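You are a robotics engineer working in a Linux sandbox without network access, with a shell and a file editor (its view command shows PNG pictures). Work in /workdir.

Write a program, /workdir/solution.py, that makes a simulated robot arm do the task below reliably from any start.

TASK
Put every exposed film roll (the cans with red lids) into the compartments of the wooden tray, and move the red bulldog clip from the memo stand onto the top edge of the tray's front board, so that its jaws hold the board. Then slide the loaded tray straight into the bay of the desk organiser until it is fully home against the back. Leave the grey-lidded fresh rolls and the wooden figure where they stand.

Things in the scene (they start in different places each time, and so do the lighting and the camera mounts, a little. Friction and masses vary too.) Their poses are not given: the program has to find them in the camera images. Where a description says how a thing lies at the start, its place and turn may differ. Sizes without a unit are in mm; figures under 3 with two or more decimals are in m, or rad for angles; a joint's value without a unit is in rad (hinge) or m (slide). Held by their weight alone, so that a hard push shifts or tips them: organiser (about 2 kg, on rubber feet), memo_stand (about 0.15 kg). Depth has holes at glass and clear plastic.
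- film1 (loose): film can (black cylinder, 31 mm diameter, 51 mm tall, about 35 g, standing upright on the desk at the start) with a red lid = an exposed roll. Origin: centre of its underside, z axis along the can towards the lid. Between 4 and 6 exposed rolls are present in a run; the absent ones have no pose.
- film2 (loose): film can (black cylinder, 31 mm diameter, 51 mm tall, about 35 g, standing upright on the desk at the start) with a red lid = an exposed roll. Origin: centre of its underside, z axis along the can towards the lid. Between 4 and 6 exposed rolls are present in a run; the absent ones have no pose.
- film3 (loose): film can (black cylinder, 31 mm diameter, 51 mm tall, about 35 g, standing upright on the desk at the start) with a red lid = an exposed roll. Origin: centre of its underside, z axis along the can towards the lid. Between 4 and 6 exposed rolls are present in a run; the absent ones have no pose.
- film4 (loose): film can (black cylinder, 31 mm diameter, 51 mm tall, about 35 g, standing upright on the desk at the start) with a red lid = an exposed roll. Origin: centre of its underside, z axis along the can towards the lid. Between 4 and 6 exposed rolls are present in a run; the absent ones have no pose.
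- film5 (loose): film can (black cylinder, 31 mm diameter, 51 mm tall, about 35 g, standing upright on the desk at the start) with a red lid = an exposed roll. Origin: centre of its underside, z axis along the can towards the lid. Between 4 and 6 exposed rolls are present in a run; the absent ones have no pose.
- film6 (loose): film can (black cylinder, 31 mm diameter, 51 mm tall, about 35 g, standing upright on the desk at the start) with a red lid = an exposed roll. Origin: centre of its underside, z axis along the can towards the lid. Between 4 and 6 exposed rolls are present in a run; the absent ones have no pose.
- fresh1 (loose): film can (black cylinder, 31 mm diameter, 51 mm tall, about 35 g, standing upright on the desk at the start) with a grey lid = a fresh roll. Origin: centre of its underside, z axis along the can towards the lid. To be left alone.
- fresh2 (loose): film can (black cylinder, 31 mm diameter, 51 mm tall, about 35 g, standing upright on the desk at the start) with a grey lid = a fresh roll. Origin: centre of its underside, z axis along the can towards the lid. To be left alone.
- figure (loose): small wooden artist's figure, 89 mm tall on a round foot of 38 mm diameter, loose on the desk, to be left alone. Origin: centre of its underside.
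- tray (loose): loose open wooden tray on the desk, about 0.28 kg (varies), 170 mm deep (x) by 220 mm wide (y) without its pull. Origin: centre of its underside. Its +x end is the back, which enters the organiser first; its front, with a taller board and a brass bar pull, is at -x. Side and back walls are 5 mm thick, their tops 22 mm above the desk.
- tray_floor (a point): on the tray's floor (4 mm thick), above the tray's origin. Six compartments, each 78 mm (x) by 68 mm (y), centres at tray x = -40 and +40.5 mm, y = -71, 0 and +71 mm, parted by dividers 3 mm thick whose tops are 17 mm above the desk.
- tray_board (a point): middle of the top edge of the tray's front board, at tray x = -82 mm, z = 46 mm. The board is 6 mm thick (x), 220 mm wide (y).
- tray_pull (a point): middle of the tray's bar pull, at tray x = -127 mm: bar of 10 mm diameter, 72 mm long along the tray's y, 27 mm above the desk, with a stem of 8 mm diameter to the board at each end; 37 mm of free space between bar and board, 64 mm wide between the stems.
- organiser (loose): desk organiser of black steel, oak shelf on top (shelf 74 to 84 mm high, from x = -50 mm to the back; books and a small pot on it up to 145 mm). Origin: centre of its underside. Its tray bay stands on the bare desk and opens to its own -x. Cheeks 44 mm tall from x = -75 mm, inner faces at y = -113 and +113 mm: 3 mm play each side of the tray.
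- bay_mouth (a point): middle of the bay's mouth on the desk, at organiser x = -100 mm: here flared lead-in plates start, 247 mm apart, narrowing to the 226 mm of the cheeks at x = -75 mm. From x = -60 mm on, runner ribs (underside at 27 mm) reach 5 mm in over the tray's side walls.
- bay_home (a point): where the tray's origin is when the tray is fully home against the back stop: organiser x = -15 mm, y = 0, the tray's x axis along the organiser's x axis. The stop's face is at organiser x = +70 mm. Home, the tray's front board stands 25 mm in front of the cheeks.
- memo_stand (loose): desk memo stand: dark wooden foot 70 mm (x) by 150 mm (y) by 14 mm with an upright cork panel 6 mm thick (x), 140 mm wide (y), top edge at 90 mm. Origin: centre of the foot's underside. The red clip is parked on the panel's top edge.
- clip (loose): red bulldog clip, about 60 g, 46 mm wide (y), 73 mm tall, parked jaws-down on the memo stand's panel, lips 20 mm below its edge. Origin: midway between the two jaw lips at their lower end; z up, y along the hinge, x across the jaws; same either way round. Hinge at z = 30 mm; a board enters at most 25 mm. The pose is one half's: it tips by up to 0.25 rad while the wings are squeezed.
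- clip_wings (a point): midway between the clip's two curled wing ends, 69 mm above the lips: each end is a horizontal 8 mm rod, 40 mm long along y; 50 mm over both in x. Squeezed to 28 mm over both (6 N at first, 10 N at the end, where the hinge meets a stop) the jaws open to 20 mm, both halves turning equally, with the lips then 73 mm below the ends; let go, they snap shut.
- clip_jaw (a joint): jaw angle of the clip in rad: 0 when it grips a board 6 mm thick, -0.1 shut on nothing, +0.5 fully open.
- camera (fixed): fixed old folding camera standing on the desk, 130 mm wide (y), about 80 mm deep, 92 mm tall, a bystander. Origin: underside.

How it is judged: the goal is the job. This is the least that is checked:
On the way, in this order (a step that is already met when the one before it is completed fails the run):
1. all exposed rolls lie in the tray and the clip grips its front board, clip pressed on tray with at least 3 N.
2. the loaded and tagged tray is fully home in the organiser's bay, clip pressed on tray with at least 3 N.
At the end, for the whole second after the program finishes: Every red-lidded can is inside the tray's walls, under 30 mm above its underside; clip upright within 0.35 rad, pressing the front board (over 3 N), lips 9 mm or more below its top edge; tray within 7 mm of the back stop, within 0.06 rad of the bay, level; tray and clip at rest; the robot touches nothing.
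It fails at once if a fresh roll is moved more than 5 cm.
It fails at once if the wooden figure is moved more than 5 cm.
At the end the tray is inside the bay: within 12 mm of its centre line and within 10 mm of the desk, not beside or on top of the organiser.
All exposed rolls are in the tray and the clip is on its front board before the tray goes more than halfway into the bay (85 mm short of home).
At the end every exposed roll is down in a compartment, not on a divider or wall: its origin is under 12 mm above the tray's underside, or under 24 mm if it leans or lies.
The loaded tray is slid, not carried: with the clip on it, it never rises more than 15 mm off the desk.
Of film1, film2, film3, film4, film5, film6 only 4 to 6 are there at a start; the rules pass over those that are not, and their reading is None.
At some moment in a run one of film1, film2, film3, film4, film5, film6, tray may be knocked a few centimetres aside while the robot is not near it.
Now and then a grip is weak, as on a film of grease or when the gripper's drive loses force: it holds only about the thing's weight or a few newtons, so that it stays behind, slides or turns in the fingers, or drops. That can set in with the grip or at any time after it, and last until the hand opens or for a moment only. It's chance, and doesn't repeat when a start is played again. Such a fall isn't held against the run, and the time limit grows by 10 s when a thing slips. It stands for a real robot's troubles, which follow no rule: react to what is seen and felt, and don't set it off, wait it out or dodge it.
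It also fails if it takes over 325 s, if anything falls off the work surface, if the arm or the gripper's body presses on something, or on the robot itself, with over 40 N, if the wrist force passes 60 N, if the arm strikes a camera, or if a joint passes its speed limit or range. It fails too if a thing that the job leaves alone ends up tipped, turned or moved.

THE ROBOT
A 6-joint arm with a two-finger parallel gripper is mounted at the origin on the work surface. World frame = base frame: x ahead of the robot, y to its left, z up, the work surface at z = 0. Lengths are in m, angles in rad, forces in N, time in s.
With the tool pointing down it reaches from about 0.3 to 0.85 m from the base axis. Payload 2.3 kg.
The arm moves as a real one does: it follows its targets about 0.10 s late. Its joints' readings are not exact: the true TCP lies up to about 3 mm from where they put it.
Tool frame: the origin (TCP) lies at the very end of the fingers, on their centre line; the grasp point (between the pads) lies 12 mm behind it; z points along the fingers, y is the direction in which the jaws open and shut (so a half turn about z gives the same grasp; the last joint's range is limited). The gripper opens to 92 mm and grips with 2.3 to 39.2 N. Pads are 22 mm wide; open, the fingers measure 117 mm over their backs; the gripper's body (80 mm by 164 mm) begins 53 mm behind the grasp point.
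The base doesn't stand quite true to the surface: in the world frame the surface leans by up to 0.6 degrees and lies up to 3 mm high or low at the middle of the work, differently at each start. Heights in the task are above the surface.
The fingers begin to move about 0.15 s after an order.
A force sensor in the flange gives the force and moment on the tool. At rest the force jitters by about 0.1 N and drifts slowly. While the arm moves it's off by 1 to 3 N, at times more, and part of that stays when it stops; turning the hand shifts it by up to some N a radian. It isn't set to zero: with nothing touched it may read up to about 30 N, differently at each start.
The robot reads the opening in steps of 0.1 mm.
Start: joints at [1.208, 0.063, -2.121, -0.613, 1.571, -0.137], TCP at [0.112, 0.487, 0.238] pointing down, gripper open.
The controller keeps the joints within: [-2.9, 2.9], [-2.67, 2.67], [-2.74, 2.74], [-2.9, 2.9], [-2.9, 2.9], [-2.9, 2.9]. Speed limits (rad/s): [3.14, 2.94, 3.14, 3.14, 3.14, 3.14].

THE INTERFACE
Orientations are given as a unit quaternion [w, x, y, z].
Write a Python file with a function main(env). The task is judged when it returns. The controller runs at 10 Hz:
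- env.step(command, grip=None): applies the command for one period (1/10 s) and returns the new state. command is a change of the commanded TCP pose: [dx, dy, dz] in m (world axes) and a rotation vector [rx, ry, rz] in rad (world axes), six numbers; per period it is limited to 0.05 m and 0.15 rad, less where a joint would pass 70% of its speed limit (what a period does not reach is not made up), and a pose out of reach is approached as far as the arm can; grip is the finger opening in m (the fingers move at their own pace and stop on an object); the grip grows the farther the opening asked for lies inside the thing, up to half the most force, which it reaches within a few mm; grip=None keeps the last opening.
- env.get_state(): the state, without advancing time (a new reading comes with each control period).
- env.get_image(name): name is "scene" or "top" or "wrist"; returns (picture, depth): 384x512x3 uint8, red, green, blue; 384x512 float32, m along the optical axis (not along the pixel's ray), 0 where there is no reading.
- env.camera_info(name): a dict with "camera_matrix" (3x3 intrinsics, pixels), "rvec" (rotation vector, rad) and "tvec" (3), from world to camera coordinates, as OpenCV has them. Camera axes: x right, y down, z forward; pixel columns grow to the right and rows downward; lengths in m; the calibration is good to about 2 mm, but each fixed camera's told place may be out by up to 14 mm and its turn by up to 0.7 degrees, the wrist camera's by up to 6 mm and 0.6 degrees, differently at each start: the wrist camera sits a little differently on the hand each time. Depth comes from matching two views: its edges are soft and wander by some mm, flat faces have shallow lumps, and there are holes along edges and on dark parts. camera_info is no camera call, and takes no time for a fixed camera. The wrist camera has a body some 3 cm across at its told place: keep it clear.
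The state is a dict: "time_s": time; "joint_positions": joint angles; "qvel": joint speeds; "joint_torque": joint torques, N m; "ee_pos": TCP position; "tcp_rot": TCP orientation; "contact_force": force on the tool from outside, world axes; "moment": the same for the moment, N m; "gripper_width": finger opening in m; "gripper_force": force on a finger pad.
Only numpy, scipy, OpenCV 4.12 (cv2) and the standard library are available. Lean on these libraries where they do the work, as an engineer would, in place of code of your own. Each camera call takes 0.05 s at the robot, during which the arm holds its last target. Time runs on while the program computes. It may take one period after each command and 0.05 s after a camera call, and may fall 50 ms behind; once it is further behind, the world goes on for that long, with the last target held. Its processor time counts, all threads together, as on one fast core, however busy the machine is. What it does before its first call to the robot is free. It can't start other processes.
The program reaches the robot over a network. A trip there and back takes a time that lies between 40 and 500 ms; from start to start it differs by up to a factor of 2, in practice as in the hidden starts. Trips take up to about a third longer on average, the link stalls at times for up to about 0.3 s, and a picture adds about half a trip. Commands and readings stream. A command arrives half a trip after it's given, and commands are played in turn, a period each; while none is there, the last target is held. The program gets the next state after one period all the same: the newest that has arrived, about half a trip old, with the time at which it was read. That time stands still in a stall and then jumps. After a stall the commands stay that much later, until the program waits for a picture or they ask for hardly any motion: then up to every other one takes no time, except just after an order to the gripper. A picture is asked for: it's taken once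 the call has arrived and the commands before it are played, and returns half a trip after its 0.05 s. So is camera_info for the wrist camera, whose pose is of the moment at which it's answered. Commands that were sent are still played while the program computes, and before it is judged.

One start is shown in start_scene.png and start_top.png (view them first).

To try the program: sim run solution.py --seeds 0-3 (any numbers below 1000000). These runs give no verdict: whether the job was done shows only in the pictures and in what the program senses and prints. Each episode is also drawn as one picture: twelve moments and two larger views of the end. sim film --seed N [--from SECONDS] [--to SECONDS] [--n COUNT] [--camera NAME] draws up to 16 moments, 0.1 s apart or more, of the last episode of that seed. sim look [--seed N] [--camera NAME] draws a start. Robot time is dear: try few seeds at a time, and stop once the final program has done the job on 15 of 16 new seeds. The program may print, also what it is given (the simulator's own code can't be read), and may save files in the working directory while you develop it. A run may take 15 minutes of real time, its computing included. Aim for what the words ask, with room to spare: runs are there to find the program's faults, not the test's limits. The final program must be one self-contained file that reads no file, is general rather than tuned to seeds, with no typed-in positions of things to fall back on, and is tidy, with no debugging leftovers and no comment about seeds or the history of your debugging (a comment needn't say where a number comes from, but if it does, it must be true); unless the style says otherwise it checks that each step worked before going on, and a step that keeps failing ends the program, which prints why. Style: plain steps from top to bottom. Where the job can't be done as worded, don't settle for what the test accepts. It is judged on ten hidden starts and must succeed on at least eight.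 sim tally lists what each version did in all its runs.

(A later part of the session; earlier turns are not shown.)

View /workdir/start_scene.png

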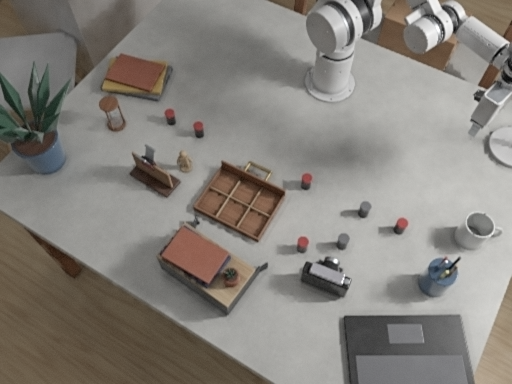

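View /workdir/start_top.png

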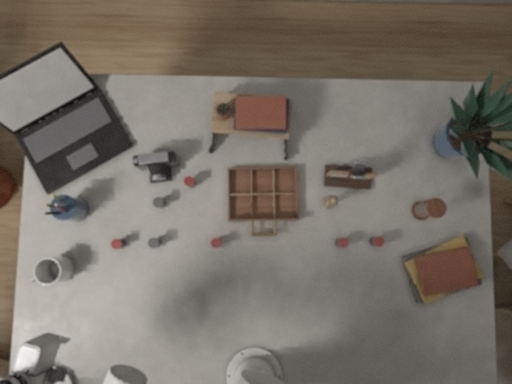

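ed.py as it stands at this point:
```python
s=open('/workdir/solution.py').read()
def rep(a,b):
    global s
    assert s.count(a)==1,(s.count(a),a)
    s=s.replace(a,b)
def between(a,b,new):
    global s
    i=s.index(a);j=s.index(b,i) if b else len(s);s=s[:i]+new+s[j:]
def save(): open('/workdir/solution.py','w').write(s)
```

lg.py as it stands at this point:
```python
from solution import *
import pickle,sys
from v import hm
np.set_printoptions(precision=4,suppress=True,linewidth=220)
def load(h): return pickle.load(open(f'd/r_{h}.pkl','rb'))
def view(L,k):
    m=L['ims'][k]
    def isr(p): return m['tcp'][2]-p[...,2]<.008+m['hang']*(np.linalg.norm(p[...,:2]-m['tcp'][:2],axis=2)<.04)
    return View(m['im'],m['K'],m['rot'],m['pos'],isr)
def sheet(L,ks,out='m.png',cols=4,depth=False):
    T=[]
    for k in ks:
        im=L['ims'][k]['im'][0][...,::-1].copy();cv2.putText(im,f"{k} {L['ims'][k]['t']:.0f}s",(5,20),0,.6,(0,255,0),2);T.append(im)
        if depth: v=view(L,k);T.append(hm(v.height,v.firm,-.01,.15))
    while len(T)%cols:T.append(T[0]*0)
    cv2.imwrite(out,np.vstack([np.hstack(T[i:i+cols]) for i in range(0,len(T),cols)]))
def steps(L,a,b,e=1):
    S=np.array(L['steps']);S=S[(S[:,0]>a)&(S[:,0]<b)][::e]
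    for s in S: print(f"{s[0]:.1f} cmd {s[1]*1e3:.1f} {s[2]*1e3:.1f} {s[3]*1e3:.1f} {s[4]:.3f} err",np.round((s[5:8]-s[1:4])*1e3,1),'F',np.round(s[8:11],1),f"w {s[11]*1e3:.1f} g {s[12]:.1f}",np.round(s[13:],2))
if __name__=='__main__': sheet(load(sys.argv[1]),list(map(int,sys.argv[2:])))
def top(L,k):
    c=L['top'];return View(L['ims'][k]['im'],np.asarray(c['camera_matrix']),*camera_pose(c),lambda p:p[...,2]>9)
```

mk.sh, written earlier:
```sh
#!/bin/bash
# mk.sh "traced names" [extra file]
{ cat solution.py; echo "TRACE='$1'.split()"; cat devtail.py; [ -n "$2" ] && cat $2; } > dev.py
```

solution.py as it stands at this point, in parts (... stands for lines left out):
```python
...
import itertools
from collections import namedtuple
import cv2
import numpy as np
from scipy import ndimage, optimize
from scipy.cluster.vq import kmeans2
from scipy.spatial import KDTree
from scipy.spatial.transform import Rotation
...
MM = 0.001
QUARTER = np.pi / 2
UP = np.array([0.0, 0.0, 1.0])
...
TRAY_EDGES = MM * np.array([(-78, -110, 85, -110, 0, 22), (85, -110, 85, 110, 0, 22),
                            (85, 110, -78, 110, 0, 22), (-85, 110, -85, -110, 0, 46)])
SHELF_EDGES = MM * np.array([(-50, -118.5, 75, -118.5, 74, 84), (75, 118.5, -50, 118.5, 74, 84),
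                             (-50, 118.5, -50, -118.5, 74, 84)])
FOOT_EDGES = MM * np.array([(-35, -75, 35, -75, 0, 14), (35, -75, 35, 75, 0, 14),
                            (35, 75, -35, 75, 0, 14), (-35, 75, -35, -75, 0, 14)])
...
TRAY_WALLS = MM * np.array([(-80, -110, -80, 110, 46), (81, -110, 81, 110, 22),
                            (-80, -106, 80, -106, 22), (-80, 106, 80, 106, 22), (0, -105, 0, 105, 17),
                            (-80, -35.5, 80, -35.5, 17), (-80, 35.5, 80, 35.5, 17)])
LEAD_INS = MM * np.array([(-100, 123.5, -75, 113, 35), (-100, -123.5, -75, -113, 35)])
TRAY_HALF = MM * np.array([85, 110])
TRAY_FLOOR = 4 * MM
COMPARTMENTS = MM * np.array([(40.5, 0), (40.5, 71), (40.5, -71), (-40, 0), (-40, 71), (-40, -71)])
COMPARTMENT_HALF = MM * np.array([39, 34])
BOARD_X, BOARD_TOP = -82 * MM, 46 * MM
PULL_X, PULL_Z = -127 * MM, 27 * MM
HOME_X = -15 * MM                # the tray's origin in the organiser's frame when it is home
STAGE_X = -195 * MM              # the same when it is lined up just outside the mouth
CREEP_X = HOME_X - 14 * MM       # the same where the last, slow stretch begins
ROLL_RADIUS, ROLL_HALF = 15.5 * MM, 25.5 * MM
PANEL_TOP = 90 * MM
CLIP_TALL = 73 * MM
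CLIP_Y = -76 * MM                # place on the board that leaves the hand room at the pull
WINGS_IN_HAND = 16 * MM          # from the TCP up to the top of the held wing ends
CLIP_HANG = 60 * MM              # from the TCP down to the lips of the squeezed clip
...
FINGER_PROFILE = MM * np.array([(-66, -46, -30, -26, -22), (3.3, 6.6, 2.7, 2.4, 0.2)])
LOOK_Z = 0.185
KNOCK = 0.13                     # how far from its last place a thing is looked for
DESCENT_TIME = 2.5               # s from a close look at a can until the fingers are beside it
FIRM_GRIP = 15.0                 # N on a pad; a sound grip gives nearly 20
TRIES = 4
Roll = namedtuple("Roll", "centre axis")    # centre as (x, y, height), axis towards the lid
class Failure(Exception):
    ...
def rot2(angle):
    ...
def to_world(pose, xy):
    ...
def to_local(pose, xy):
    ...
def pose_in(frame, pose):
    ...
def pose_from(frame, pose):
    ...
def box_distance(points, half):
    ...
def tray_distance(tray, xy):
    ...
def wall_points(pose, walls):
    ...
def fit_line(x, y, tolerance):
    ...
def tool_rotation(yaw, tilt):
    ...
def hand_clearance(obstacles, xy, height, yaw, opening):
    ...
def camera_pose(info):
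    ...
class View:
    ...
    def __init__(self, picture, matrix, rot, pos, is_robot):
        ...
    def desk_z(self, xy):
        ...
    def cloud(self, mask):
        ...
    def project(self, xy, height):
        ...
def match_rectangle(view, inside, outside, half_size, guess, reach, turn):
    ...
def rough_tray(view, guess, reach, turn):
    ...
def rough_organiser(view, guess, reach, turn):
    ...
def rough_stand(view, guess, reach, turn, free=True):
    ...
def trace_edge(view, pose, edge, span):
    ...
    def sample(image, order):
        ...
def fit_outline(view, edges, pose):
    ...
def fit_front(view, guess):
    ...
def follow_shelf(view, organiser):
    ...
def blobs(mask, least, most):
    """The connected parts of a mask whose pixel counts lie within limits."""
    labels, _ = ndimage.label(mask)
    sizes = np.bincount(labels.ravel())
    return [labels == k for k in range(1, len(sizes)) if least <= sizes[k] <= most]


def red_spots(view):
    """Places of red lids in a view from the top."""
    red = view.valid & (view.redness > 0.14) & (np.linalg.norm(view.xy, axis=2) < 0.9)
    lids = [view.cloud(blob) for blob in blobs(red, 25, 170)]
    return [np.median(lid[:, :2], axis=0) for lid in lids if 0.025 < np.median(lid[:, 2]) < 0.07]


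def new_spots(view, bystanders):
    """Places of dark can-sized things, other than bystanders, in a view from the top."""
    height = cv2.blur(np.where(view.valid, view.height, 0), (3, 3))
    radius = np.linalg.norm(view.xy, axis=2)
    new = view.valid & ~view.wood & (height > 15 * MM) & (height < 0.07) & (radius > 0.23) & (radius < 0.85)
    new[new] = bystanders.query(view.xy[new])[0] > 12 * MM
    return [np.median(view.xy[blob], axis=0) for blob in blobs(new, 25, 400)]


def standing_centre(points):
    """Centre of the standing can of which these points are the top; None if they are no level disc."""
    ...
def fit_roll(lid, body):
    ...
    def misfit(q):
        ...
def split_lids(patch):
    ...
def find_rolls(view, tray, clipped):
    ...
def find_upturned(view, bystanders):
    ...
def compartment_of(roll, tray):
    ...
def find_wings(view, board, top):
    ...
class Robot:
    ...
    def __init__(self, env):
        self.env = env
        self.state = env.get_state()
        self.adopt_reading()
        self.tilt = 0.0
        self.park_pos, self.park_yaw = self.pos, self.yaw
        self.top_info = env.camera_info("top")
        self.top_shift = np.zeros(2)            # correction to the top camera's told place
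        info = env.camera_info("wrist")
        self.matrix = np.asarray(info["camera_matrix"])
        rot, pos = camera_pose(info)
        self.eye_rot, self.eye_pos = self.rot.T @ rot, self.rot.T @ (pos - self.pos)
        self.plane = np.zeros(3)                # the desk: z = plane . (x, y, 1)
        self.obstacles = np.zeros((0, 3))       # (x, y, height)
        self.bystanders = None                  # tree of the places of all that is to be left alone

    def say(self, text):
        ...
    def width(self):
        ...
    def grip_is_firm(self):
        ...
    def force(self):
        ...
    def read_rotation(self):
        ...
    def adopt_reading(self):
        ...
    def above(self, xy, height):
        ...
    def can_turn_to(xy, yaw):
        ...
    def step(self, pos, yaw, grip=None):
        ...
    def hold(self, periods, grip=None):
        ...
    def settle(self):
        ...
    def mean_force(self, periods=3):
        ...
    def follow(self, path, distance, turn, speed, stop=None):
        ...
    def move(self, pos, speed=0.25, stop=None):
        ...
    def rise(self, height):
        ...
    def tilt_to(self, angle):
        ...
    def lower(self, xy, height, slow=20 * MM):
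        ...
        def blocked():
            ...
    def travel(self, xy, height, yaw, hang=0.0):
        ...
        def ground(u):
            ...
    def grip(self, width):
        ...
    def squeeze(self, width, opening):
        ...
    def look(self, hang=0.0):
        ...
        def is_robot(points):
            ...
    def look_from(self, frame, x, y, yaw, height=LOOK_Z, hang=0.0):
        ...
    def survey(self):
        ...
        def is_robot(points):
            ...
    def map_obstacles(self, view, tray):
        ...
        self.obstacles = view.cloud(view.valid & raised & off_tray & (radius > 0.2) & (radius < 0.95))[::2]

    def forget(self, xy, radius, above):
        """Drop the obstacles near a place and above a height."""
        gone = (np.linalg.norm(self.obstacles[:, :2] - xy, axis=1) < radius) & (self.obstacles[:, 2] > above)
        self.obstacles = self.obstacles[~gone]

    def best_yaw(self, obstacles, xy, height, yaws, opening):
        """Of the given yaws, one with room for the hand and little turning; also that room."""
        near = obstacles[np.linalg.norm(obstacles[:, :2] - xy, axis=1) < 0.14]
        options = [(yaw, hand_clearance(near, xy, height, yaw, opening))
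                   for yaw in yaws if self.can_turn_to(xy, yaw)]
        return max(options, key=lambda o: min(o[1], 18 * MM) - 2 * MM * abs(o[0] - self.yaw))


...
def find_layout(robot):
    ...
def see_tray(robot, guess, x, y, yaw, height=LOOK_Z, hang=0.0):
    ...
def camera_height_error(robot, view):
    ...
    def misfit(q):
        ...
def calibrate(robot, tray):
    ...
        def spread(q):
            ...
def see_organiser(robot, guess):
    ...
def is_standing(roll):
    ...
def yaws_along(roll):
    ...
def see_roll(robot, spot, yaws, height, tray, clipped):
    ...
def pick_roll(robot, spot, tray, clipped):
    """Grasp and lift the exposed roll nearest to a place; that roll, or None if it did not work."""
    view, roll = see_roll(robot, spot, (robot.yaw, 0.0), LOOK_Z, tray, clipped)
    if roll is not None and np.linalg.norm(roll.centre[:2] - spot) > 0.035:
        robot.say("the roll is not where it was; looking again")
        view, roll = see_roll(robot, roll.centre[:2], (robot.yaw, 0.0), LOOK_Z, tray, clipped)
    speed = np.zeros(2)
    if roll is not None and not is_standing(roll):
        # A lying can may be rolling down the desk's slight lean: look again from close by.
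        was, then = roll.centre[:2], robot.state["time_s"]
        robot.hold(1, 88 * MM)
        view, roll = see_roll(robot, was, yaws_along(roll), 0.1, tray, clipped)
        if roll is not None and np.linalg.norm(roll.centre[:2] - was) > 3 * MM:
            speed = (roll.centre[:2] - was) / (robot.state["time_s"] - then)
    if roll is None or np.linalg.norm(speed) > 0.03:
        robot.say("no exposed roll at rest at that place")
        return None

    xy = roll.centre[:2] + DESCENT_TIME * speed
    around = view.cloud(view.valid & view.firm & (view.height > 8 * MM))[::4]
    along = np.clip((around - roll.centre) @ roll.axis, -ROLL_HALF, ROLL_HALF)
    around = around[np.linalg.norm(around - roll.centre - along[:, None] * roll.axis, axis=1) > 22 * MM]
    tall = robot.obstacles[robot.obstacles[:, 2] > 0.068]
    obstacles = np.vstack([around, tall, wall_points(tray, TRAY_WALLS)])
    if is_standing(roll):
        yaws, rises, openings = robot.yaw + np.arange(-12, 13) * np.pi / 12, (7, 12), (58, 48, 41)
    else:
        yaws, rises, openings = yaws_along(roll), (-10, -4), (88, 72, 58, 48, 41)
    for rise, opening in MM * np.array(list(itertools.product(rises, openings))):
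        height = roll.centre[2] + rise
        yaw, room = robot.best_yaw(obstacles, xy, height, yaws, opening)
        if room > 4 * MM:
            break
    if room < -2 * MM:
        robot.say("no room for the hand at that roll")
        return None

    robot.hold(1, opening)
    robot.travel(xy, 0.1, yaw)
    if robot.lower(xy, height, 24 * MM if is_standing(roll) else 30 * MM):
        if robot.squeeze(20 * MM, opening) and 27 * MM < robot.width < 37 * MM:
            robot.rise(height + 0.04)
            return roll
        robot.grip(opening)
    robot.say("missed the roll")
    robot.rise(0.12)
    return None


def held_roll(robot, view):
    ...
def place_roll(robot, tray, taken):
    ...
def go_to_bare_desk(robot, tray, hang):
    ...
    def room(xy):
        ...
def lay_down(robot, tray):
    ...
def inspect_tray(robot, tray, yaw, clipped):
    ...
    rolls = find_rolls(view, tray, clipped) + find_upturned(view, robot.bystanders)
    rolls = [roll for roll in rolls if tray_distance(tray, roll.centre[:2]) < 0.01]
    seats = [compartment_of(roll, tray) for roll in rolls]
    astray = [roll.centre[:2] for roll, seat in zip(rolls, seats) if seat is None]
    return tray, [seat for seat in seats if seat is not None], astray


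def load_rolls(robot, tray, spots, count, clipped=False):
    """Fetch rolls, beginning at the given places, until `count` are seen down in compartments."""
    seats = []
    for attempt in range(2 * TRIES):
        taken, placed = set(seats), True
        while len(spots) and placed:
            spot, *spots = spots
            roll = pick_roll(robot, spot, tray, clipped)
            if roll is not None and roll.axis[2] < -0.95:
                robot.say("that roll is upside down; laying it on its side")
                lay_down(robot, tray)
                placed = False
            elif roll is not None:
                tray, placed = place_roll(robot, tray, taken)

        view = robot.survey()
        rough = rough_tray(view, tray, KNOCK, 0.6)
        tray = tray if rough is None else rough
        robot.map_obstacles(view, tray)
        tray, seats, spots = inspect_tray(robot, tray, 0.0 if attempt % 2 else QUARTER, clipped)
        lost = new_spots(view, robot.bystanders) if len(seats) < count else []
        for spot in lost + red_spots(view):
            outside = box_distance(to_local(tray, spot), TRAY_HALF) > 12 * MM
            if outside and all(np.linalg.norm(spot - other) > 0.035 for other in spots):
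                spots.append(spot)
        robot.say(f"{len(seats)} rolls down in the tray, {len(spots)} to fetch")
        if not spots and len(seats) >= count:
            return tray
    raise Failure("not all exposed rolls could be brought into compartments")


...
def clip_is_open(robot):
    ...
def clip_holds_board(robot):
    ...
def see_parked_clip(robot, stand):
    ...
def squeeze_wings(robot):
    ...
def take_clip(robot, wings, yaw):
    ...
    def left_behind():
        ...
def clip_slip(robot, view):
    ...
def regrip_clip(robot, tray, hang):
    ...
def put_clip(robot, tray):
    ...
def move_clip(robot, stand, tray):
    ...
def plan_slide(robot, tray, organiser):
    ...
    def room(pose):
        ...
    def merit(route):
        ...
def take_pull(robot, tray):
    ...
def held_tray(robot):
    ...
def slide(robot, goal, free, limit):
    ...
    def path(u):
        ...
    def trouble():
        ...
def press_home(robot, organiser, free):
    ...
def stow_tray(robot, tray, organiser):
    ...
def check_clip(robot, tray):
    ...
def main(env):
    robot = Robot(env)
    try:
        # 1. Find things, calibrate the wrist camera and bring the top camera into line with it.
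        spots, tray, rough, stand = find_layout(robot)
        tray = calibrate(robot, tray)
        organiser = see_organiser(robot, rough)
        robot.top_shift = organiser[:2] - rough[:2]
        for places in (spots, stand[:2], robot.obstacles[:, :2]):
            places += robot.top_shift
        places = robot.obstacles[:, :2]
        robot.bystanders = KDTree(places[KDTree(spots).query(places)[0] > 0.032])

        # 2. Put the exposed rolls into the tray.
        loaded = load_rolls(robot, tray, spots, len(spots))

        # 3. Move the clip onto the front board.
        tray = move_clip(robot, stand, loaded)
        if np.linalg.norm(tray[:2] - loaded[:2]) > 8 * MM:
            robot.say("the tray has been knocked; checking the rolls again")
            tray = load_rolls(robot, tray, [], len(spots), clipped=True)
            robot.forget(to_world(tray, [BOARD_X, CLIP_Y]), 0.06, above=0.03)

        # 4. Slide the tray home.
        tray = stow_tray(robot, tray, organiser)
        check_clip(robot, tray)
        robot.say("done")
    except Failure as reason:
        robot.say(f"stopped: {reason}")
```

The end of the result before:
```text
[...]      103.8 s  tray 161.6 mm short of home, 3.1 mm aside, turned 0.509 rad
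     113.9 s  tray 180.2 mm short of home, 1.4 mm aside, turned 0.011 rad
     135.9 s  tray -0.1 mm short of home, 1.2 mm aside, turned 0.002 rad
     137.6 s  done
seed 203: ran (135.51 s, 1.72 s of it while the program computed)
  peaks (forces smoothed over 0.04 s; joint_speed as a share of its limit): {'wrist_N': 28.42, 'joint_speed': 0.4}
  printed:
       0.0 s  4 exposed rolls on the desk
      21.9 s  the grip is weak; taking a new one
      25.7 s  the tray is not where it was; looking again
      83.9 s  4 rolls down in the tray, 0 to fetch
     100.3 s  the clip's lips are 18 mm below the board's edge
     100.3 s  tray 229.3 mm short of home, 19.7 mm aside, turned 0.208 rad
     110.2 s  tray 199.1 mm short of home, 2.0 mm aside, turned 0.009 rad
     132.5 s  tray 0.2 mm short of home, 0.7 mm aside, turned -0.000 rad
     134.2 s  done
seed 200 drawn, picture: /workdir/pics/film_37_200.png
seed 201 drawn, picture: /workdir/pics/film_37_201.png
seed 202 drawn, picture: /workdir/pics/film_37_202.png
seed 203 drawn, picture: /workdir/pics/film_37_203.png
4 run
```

```bash
cd /workdir && cat devtail.py mk.sh x4.py; sim look --seed 200 --camera top; sim look --seed 201 --camera top; ls d | head -50
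```

View /workdir/pics/film_37_200.png

View /workdir/pics/film_37_201.png

```text

import pickle, hashlib, traceback
np.set_printoptions(precision=4,suppress=True,linewidth=200)
_main=main
LOG=dict(steps=[],ims=[])
_look=Robot.look
def _l(self,hang=0.0):
    v=_look(self,hang);LOG['ims'][-1].update(rot=v.rot,pos=v.pos,K=v.matrix,tcp=self.pos,trot=self.rot,yaw=self.yaw,hang=hang,width=self.width);return v
Robot.look=_l
_step=Robot.step
def _s(self,pos,yaw,grip=None):
    _step(self,pos,yaw,grip);s=self.state
    LOG['steps'].append(np.r_[s['time_s'],pos,yaw,s['ee_pos'],self.force,s['gripper_width'],s['gripper_force'],s['moment']])
Robot.step=_s
def _trace(name,fmt=lambda r:r):
    f=globals()[name]
    def g(*a,**k):
        r=f(*a,**k);print('      .',name,len(LOG['ims'])-1,round(LOG['steps'][-1][0],1) if LOG['steps'] else 0,fmt(r));return r
    globals()[name]=g
for n in TRACE: _trace(n,(lambda r:r[1]) if n=='see_tray' else (lambda r:r))
class Env:
    def __init__(s,e): s.e=e
    def __getattr__(s,n): return getattr(s.e,n)
    def get_image(s,n):
        im=s.e.get_image(n);LOG['ims'].append(dict(name=n,im=im,t=s.e.get_state()['time_s']));return im
def main(env):
    LOG['top']=env.camera_info('top')
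    try: _main(Env(env))
    except Exception: print(traceback.format_exc())
    h=hashlib.md5(np.asarray(LOG['top']['tvec']).tobytes()).hexdigest()[:6]
    pickle.dump(LOG,open(f'/workdir/d/r_{h}.pkl','wb'));print('log',h)
#!/bin/bash
# mk.sh "traced names" [extra file]
{ cat solution.py; echo "TRACE='$1'.split()"; cat devtail.py; [ -n "$2" ] && cat $2; } > dev.py
_m2=_main
def _main(env):
    R=[];i=Robot.__init__
    def init(s,e): i(s,e);R.append(s)
    Robot.__init__=init
    _m2(env);R[0].survey()
picture: /workdir/pics/look_8.png
picture: /workdir/pics/look_9.png
fix0.pkl
fix1.pkl
fix10.pkl
fix11.pkl
fix2.pkl
fix3.pkl
fix4.pkl
fix5.pkl
fix6.pkl
fix7.pkl
fix8.pkl
fix9.pkl
r_28fe7a.pkl
r_461e63.pkl
r_52da67.pkl
r_7292dc.pkl
r_a96779.pkl
r_b79343.pkl
r_b8fbf8.pkl
r_ba47c5.pkl
r_ccd24c.pkl
r_ec054d.pkl
r_f14f85.pkl
r_f3b133.pkl
w0.pkl
w1.pkl
w2.pkl
```

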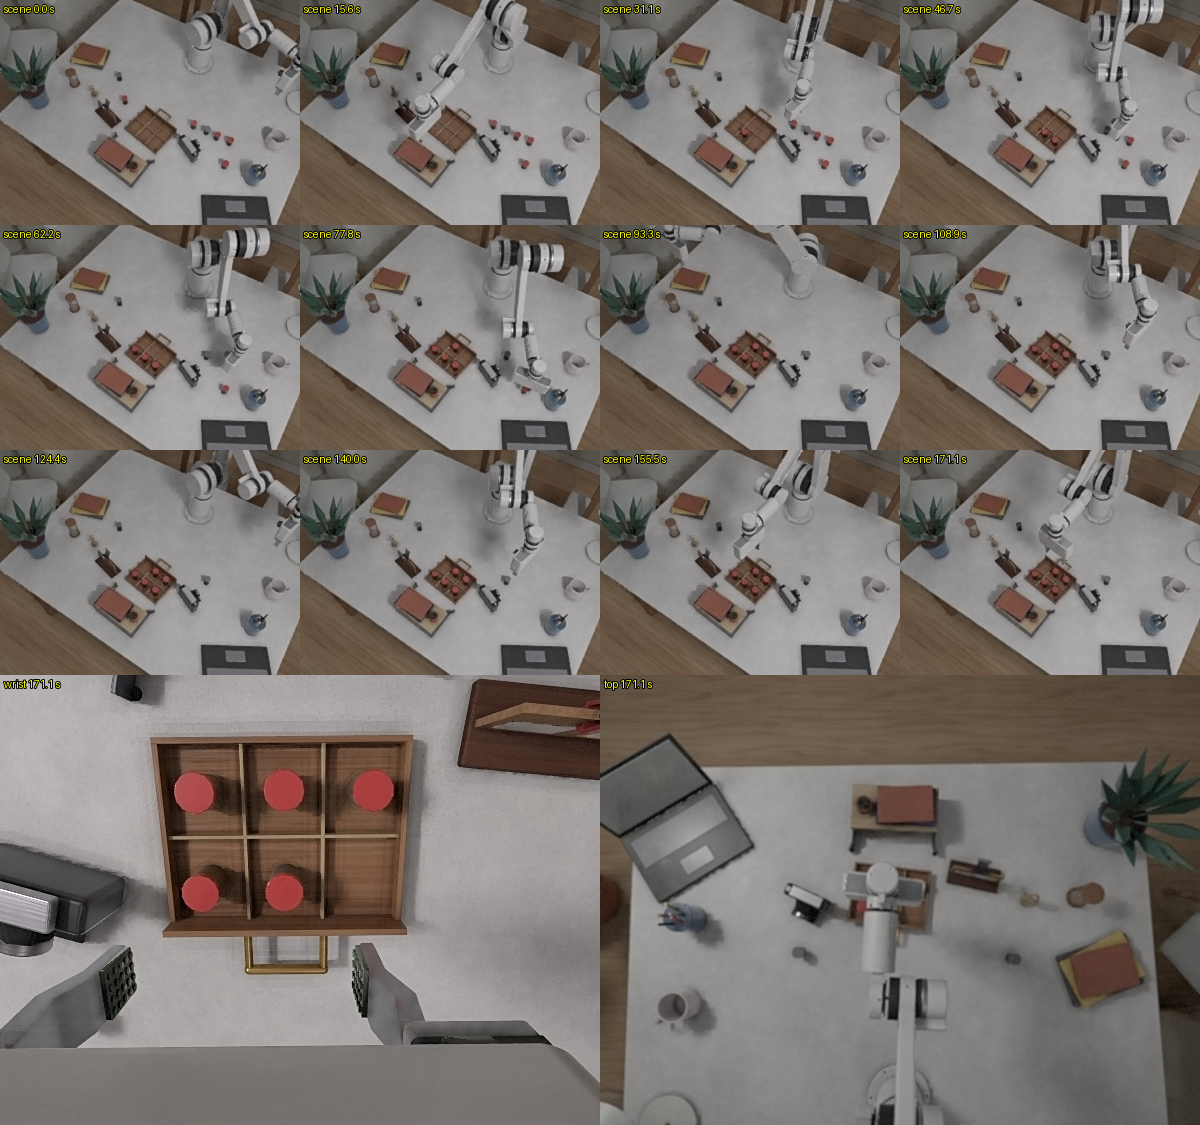

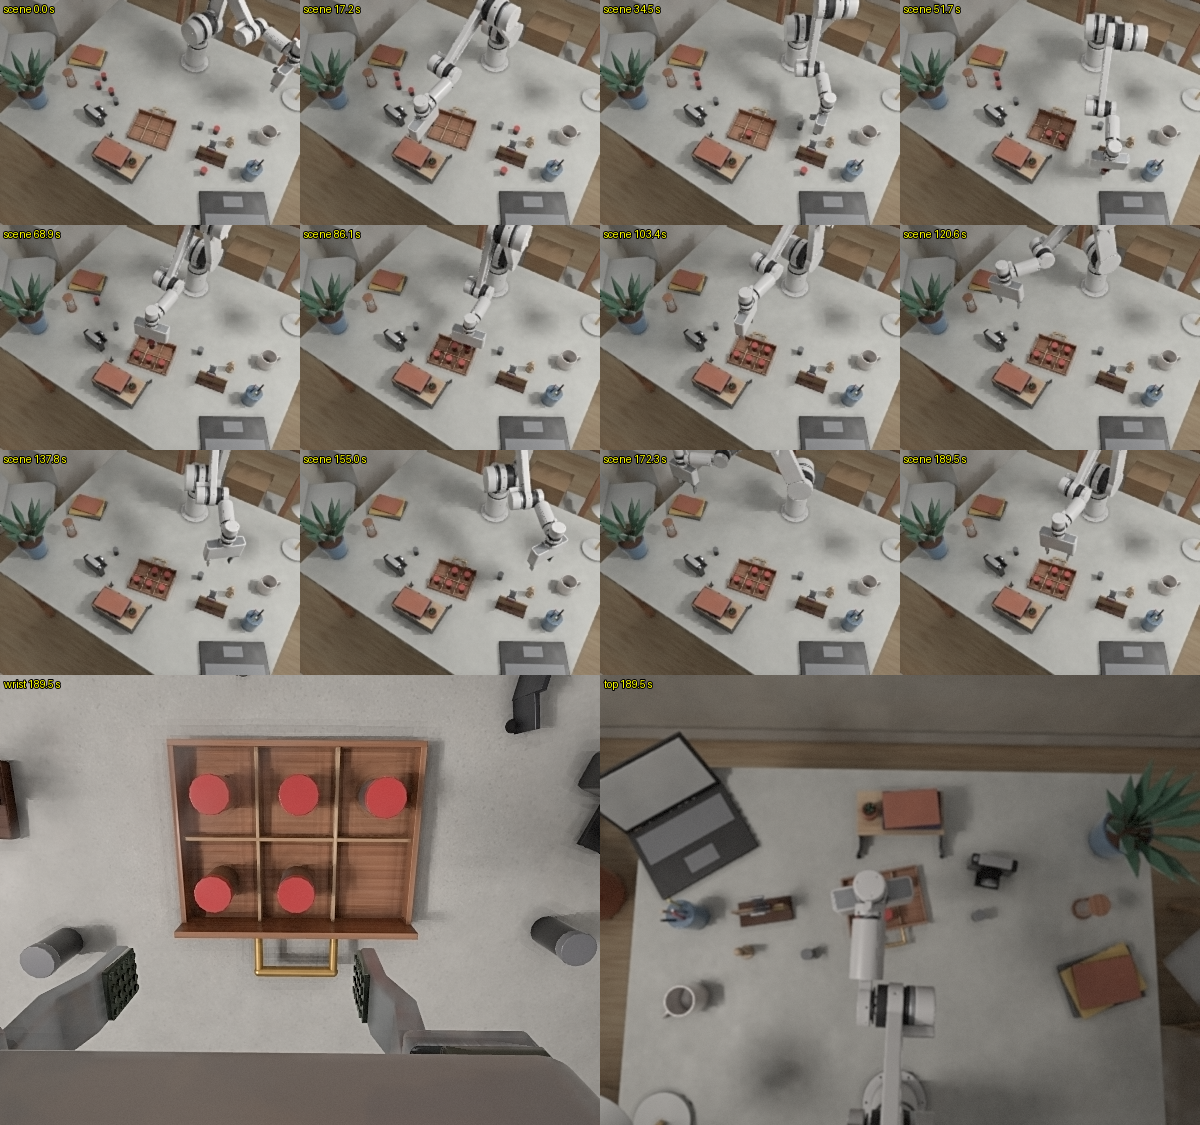

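```bash
cd /workdir && cat > tops.py <<E
import pickle,hashlib,numpy as np
def main(env):
    c=env.camera_info('top');s=env.get_state()
    ims=[env.get_image('top') for _ in range(2)]
    h=hashlib.md5(np.asarray(c['tvec']).tobytes()).hexdigest()[:6]
    pickle.dump(dict(c=c,s=s,ims=ims),open(f'/workdir/d/t_{h}.pkl','wb'));print('log',h)
E
sim run tops.py --seeds 200-203 | grep -E "log|seed.*ran" | paste - - ; sim run tops.py --seeds 300-319 | grep -E "log|seed.*ran" | paste - -
```

```text
seed 200: ran (1.6 s)	    log 91bdcb
seed 201: ran (1.7 s)	    log a2c753
seed 202: ran (1.75 s)	    log 22e35d
seed 203: ran (1.62 s)	    log 957c5f
seed 300: ran (1.63 s)	    log c05cec
seed 301: ran (1.7 s)	    log 13e119
seed 302: ran (1.61 s)	    log 3dc341
seed 303: ran (1.71 s)	    log 1a1a38
seed 304: ran (1.64 s)	    log e2f4f5
seed 305: ran (1.69 s)	    log 3bd65d
seed 306: ran (1.58 s)	    log 73f4b5
seed 307: ran (1.62 s)	    log 0c8290
seed 308: ran (1.67 s)	    log f623cc
seed 309: ran (1.6 s)	    log 5c9304
seed 310: ran (1.66 s)	    log e9d452
seed 311: ran (1.63 s)	    log 13db3f
seed 312: ran (1.75 s)	    log 15c217
seed 313: ran (1.72 s)	    log 9e0707
seed 314: ran (1.58 s)	    log 3be4c1
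seed 315: ran (1.6 s)	    log a9d8bb
seed 316: ran (1.65 s)	    log a6fb9a
seed 317: ran (1.68 s)	    log ecf1d0
seed 318: ran (1.61 s)	    log 92a6ca
seed 319: ran (1.59 s)	    log e84a43
```

```bash
cd /workdir && cat > tt.py <<E
from solution import *
import solution,pickle,glob
np.set_printoptions(precision=3,suppress=True,linewidth=200)
H="91bdcb a2c753 22e35d 957c5f c05cec 13e119 3dc341 1a1a38 e2f4f5 3bd65d 73f4b5 0c8290 f623cc 5c9304 e9d452 13db3f 15c217 9e0707 3be4c1 a9d8bb a6fb9a ecf1d0 92a6ca e84a43".split()
def tv(h,k=0):
    D=pickle.load(open(f'd/t_{h}.pkl','rb'));c=D['c'];p=D['s']['ee_pos']
    arm=np.r_[p[:2]/2,np.arctan2(p[1],p[0])];half=np.linalg.norm(p[:2])/2+.13,.15
    isr=lambda q:(box_distance(to_local(arm,q[...,:2]),half)<0)&(q[...,2]>.12)
    return View(D['ims'][k],np.asarray(c['camera_matrix']),*camera_pose(c),isr),D['ims'][k][0]
E
python3 - <<E
from tt import *
rows=[]
for h in H:
  for k in (0,1):
    v,im=tv(h,k)
    red=v.valid&(v.redness>.14)&(np.linalg.norm(v.xy,axis=2)<.9)
    for b in blobs(red,15,400):
        c=np.median(v.cloud(b),axis=0)
        if not .02<c[2]<.075: continue
        d=np.linalg.norm(v.xy-c[:2],axis=2);ring=v.valid&(d>.024)&(d<.036)
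        rows.append((H.index(h),k,*c,b.sum(),np.median(v.redness[b]),np.median(v.redness[ring]),np.median(v.height[ring]),np.percentile(v.height[ring],25),np.median(v.chroma[b])))
R=np.array(rows)
book=(R[:,2]<.4)&(R[:,3]<-.38)&(R[:,7]>0.06)
print(book.sum(),len(R))
for n,m in(('book',book),('other',~book)):
    print(n);print(np.percentile(R[m,2:],[0,2,10,50,90,98,100],axis=0))
print(R[~book&((R[:,6]<.2)|(R[:,8]>.02)|(R[:,5]<50)|(R[:,5]>150))])
E
```

```text
31 260
book
[[  0.288  -0.655   0.041  15.      0.141   0.116   0.044   0.039   0.285]
 [  0.293  -0.653   0.042  15.      0.142   0.118   0.044   0.04    0.285]
 [  0.302  -0.646   0.044  16.      0.142   0.13    0.045   0.041   0.289]
 [  0.335  -0.599   0.047  23.      0.145   0.137   0.046   0.044   0.299]
 [  0.363  -0.543   0.049 142.      0.149   0.141   0.048   0.046   0.37 ]
 [  0.373  -0.517   0.05  255.8     0.149   0.143   0.048   0.046   0.371]
 [  0.383  -0.503   0.05  341.      0.15    0.144   0.049   0.047   0.371]]
other
[[  0.292  -0.492   0.042  16.      0.143  -0.004  -0.002  -0.004   0.248]
 [  0.314  -0.437   0.044  50.68    0.171  -0.002  -0.001  -0.003   0.261]
 [  0.361  -0.386   0.045  63.      0.2    -0.     -0.     -0.002   0.288]
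 [  0.467   0.182   0.047  76.      0.237   0.004   0.001  -0.001   0.321]
 [  0.543   0.411   0.049  88.      0.267   0.008   0.002  -0.      0.362]
 [  0.613   0.459   0.052  95.44    0.275   0.011   0.003   0.      0.404]
 [  0.658   0.516   0.052 109.      0.286   0.027   0.038   0.025   0.417]]
[[ 0.     0.     0.508  0.418  0.049 72.     0.191  0.004  0.001 -0.001  0.304]
 [ 0.     1.     0.507  0.418  0.049 71.     0.193  0.004  0.001 -0.001  0.307]
 [ 4.     0.     0.448  0.233  0.05  47.     0.175  0.012 -0.    -0.002  0.293]
 [ 4.     1.     0.448  0.233  0.05  49.     0.177  0.012  0.    -0.002  0.286]
 [ 5.     0.     0.436  0.46   0.047 68.     0.188  0.001 -0.    -0.003  0.314]
 [ 5.     0.     0.359  0.397  0.049 56.     0.168  0.001  0.    -0.002  0.29 ]
 [ 5.     1.     0.436  0.459  0.049 69.     0.183  0.001  0.001 -0.001  0.307]
 [ 5.     1.     0.358  0.398  0.049 58.     0.167  0.001 -0.    -0.002  0.288]
 [ 8.     1.     0.518  0.453  0.046 78.     0.199  0.008 -0.    -0.002  0.294]
 [10.     0.     0.549  0.405  0.05  59.     0.194  0.     0.003  0.     0.288]
 [10.     1.     0.549  0.406  0.048 54.     0.197 -0.004  0.001 -0.001  0.301]
 [11.     0.     0.465  0.388  0.049 56.     0.186  0.004 -0.    -0.002  0.291]
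 [11.     0.     0.428  0.447  0.052 53.     0.174  0.004 -0.    -0.002  0.294]
 [11.     1.     0.5    0.246  0.047 61.     0.198  0.004  0.001 -0.001  0.296]
 [11.     1.     0.465  0.388  0.048 55.     0.187  0.004  0.001 -0.001  0.288]
 [11.     1.     0.428  0.448  0.051 52.     0.177  0.004 -0.002 -0.004  0.297]
 [17.     0.     0.445  0.516  0.052 39.     0.149  0.014  0.001 -0.001  0.248]
 [17.     0.     0.441  0.449  0.046 80.     0.193  0.013  0.002 -0.     0.294]
 [17.     0.     0.36  -0.492  0.047 16.     0.143  0.027  0.038  0.025  0.297]
 [17.     1.     0.445  0.513  0.052 29.     0.145  0.005  0.003  0.     0.256]
 [17.     1.     0.439  0.448  0.048 75.     0.191  0.003  0.002  0.     0.3  ]
 [19.     0.     0.447  0.365  0.049 66.     0.197  0.002  0.001 -0.001  0.336]
 [19.     1.     0.445  0.364  0.049 71.     0.196  0.006  0.002 -0.     0.33 ]]
```

```bash
cd /workdir && python3 - <<E
from tt import *
T=[]
for i in (17,5,0):
    v,im=tv(H[i])
    r=cv2.applyColorMap(np.clip(v.redness*850,0,255).astype(np.uint8),cv2.COLORMAP_TURBO)
    h=cv2.applyColorMap(np.clip(v.height*2500,0,255).astype(np.uint8),cv2.COLORMAP_TURBO);h[~v.valid]=0
    T.append(np.hstack([im[...,::-1],r,h]))
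cv2.imwrite('m.png',np.vstack(T))
E
```

View /workdir/m.png

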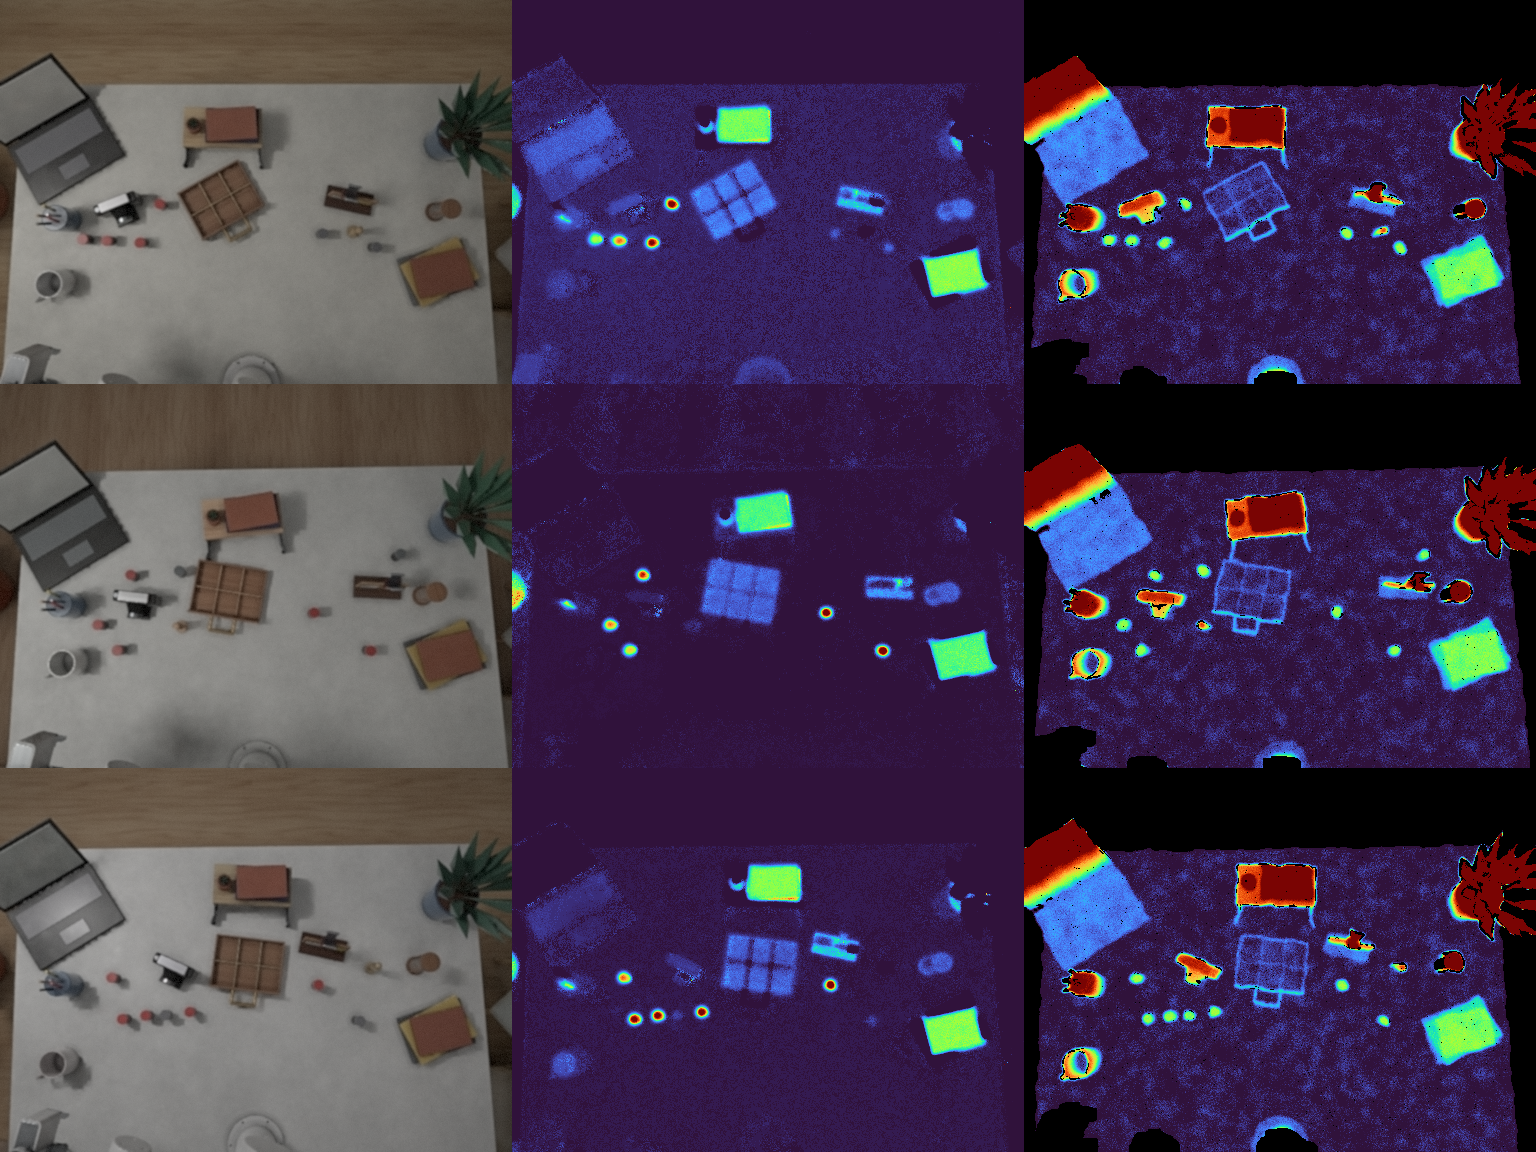

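```bash
cd /workdir && python3 - <<E
from tt import *
for thr in (.06,.075,.09):
  rows=[]
  for h in H:
   for k in (0,1):
    v,im=tv(h,k)
    rd=cv2.blur(v.redness,(3,3))
    red=v.valid&(rd>thr)&(np.linalg.norm(v.xy,axis=2)<.9)
    for b in blobs(red,20,600):
        core=b&(rd>=np.median(rd[b]))
        c=np.median(v.cloud(core),axis=0)
        if not .022<c[2]<.075: continue
        d=np.linalg.norm(v.xy-c[:2],axis=2);ring=v.valid&(d>.024)&(d<.036)
        rows.append((H.index(h),k,*c,b.sum(),np.median(rd[core]),np.median(v.height[ring]),np.percentile(v.height[ring],75),np.median(v.chroma[core])))
  R=np.array(rows)
  odd=(R[:,6]<.13)|(R[:,7]>.008)|(R[:,4]<.04)|(R[:,4]>.056)
  print(thr,len(R),odd.sum());print(np.percentile(R[~odd,2:],[0,2,50,98,100],axis=0));print(R[odd][:25])
  print([int(((R[~odd,0]==i)&(R[~odd,1]==0)).sum()) for i in range(len(H))])
E
```

```text
0.06 237 9
[[  0.293  -0.455   0.045  90.      0.136  -0.002   0.001   0.228]
 [  0.314  -0.429   0.045 102.08    0.163  -0.001   0.001   0.269]
 [  0.467   0.184   0.048 129.      0.241   0.001   0.003   0.342]
 [  0.612   0.459   0.052 154.46    0.282   0.003   0.005   0.426]
 [  0.658   0.517   0.052 170.      0.3     0.003   0.006   0.44 ]]
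[[  1.      0.      0.533   0.415   0.028  34.      0.071   0.043   0.076   0.131]
 [  2.      1.      0.562  -0.326   0.022 256.      0.089   0.017   0.062   0.132]
 [  3.      1.      0.508   0.299   0.074 335.      0.085   0.017   0.037   0.085]
 [  9.      0.      0.424   0.505   0.051 104.      0.123   0.003   0.005   0.226]
 [  9.      1.      0.424   0.504   0.051 104.      0.123   0.002   0.005   0.231]
 [ 12.      0.      0.599   0.184   0.061  32.      0.08    0.061   0.088   0.003]
 [ 13.      0.      0.656  -0.319   0.063  39.      0.092   0.017   0.075   0.127]
 [ 13.      1.      0.646  -0.323   0.041 152.      0.09    0.018   0.067   0.112]
 [ 16.      0.      0.618   0.313   0.073 141.      0.097   0.017   0.042   0.093]]
[5, 5, 4, 4, 5, 5, 6, 4, 6, 3, 4, 5, 5, 5, 4, 4, 4, 4, 6, 5, 6, 5, 4, 6]
0.075 235 7
[[  0.292  -0.455   0.045  78.      0.138  -0.002   0.001   0.24 ]
 [  0.314  -0.429   0.046  88.62    0.169  -0.001   0.001   0.276]
 [  0.467   0.184   0.049 114.      0.249   0.001   0.003   0.352]
 [  0.613   0.46    0.052 137.46    0.301   0.003   0.005   0.441]
 [  0.659   0.517   0.053 156.      0.304   0.003   0.006   0.458]]
[[  1.      0.      0.537   0.359   0.046  30.      0.092   0.028   0.092   0.125]
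 [  1.      1.      0.534   0.358   0.054  33.      0.088   0.023   0.078   0.113]
 [  2.      0.      0.569  -0.327   0.07  126.      0.104   0.016   0.036   0.129]
 [  2.      1.      0.566  -0.326   0.049 132.      0.101   0.017   0.04    0.132]
 [  9.      0.      0.424   0.505   0.052  90.      0.125   0.003   0.005   0.236]
 [  9.      1.      0.424   0.504   0.051  90.      0.126   0.002   0.005   0.237]
 [ 13.      1.      0.66   -0.321   0.059  55.      0.112   0.027   0.097   0.114]]
[5, 5, 4, 4, 5, 5, 6, 4, 6, 3, 4, 5, 5, 5, 4, 4, 4, 4, 6, 5, 6, 5, 4, 6]
0.09 231 3
[[  0.292  -0.455   0.046  73.      0.139  -0.002   0.001   0.246]
 [  0.315  -0.429   0.047  79.54    0.173  -0.001   0.001   0.283]
 [  0.467   0.185   0.049 102.      0.255   0.001   0.003   0.36 ]
 [  0.613   0.46    0.052 125.92    0.306   0.003   0.005   0.45 ]
 [  0.659   0.516   0.054 142.      0.32    0.003   0.006   0.481]]
[[ 9.     0.     0.424  0.505  0.053 70.     0.128  0.003  0.005  0.244]
 [ 9.     1.     0.424  0.503  0.052 72.     0.128  0.002  0.005  0.24 ]
 [13.     1.     0.66  -0.322  0.058 36.     0.12   0.027  0.098  0.119]]
[5, 5, 4, 4, 5, 5, 6, 4, 6, 3, 4, 5, 5, 5, 4, 4, 4, 4, 6, 5, 6, 5, 4, 6]
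```

```bash
cd /workdir && python3 - <<'E'
from ed import *
between('def red_spots(view):','def new_spots(view, bystanders):','''def red_spots(view):
    """Places of red lids in a view from the top: small reddish patches that stand above their surroundings."""
    red = (cv2.blur(view.redness, (3, 3)) > 0.06) & (view.chroma > 0.16) & (view.height > 0.022)
    spots = []
    for blob in blobs(view.valid & red & (np.linalg.norm(view.xy, axis=2) < 0.9), 25, 400):
        lid = np.median(view.cloud(blob), axis=0)
        ring = view.valid & (np.abs(np.linalg.norm(view.xy - lid[:2], axis=2) - 0.03) < 6 * MM)
        if lid[2] < 0.07 and np.median(view.height[ring]) < 0.016:
            spots.append(lid[:2])
    return spots


''')
rep('''        self.bystanders = None                  # tree of the places of all that is to be left alone
''','''        self.bystanders = None                  # tree of the places of all that is to be left alone
        self.decoys = []                        # places of things that passed for a roll from the top
''')
rep('''    def best_yaw(self''','''    def is_decoy(self, xy):
        return any(np.linalg.norm(xy - decoy) < 0.02 for decoy in self.decoys)

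    def best_yaw(self''')
rep('''    if roll is not None and np.linalg.norm(roll.centre[:2] - spot) > 0.035:
''','''    standing_there = view.valid & (view.height > 0.02) & (np.linalg.norm(view.xy - spot, axis=2) < 0.01)
    if roll is None and standing_there.sum() > 50:
        robot.decoys.append(spot)
    if roll is not None and np.linalg.norm(roll.centre[:2] - spot) > 0.035:
''')
rep('''def load_rolls(robot, tray, spots, count, clipped=False):
    """Fetch rolls, beginning at the given places, until `count` are seen down in compartments."""
    seats = []
''','''def load_rolls(robot, tray, starts, clipped=False):
    """Fetch rolls until as many as stood at the places `starts` are seen down in compartments."""
    seats, spots = [], [] if clipped else starts
''')
rep('''        lost = new_spots(''','''        count = sum(not robot.is_decoy(spot) for spot in starts)
        lost = new_spots(''')
rep('''            if outside and all(np.linalg.norm(spot - other) > 0.035 for other in spots):''','''            listed = any(np.linalg.norm(spot - other) < 0.035 for other in spots)
            if outside and not listed and not robot.is_decoy(spot):''')
rep("load_rolls(robot, tray, spots, len(spots))","load_rolls(robot, tray, spots)")
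rep("load_rolls(robot, tray, [], len(spots), clipped=True)","load_rolls(robot, tray, spots, clipped=True)")
save()
E
grep -n -A22 "^def red_spots" solution.py
python3 - <<'E'
from tt import *
import time
print([[len(red_spots(tv(h,k)[0])) for h in H] for k in (0,1)])
import lg
for h in 'a96779 ba47c5 f14f85 461e63 b79343 f3b133 ec054d b8fbf8 52da67 28fe7a 7292dc ccd24c'.split():
    L=lg.load(h);out=[];W=[]
    for k,m in enumerate(L['ims']):
        if m['name']=='top': out.append(len(red_spots(lg.top(L,k))))
        elif 'rot' in m and k%2==0:
            v=lg.view(L,k)
            tops=v.valid&v.firm&(abs(v.height-.053)<.005)
            for b in blobs(tops,300,4000):
                if standing_centre(v.cloud(b)) is not None: W.append((np.median(v.redness[b]),np.median(v.chroma[b])))
    W=np.array(W);r=W[W[:,0]>.07]
    print(h,out,len(r),np.sort(r[:,0])[:4],r[:,1].min(), 'grey',W[W[:,0]<=.07,0].max(initial=-1))
E
```

```text
303:def red_spots(view):
304-    """Places of red lids in a view from the top: small reddish patches that stand above their surroundings."""
305-    red = (cv2.blur(view.redness, (3, 3)) > 0.06) & (view.chroma > 0.16) & (view.height > 0.022)
306-    spots = []
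307-    for blob in blobs(view.valid & red & (np.linalg.norm(view.xy, axis=2) < 0.9), 25, 400):
308-        lid = np.median(view.cloud(blob), axis=0)
309-        ring = view.valid & (np.abs(np.linalg.norm(view.xy - lid[:2], axis=2) - 0.03) < 6 * MM)
310-        if lid[2] < 0.07 and np.median(view.height[ring]) < 0.016:
311-            spots.append(lid[:2])
312-    return spots
313-
314-
315-def new_spots(view, bystanders):
316-    """Places of dark can-sized things, other than bystanders, in a view from the top."""
317-    height = cv2.blur(np.where(view.valid, view.height, 0), (3, 3))
318-    radius = np.linalg.norm(view.xy, axis=2)
319-    new = view.valid & ~view.wood & (height > 15 * MM) & (height < 0.07) & (radius > 0.23) & (radius < 0.85)
320-    new[new] = bystanders.query(view.xy[new])[0] > 12 * MM
321-    return [np.median(view.xy[blob], axis=0) for blob in blobs(new, 25, 400)]
322-
323-
324-def standing_centre(points):
325-    """Centre of the standing can of which these points are the top; None if they are no level disc."""
[[5, 5, 4, 4, 5, 5, 6, 4, 6, 4, 4, 5, 5, 5, 4, 4, 4, 4, 6, 5, 6, 5, 4, 6], [5, 5, 4, 4, 5, 5, 6, 4, 6, 4, 4, 5, 5, 5, 4, 4, 4, 4, 6, 5, 6, 5, 4, 6]]
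a96779 [5, 5, 5, 5, 5] 23 [0.3005 0.3379 0.3468 0.347 ] 0.28232038 grey 0.010990927
ba47c5 [5, 5] 18 [0.3791 0.4042 0.4043 0.4054] 0.48707515 grey 0.009229092
f14f85 [5, 5] 22 [0.3563 0.3577 0.3657 0.4023] 0.4924673 grey 0.038151287
Traceback (most recent call last):
  File "<stdin>", line 14, in <module>
IndexError: too many indices for array: array is 1-dimensional, but 2 were indexed
```

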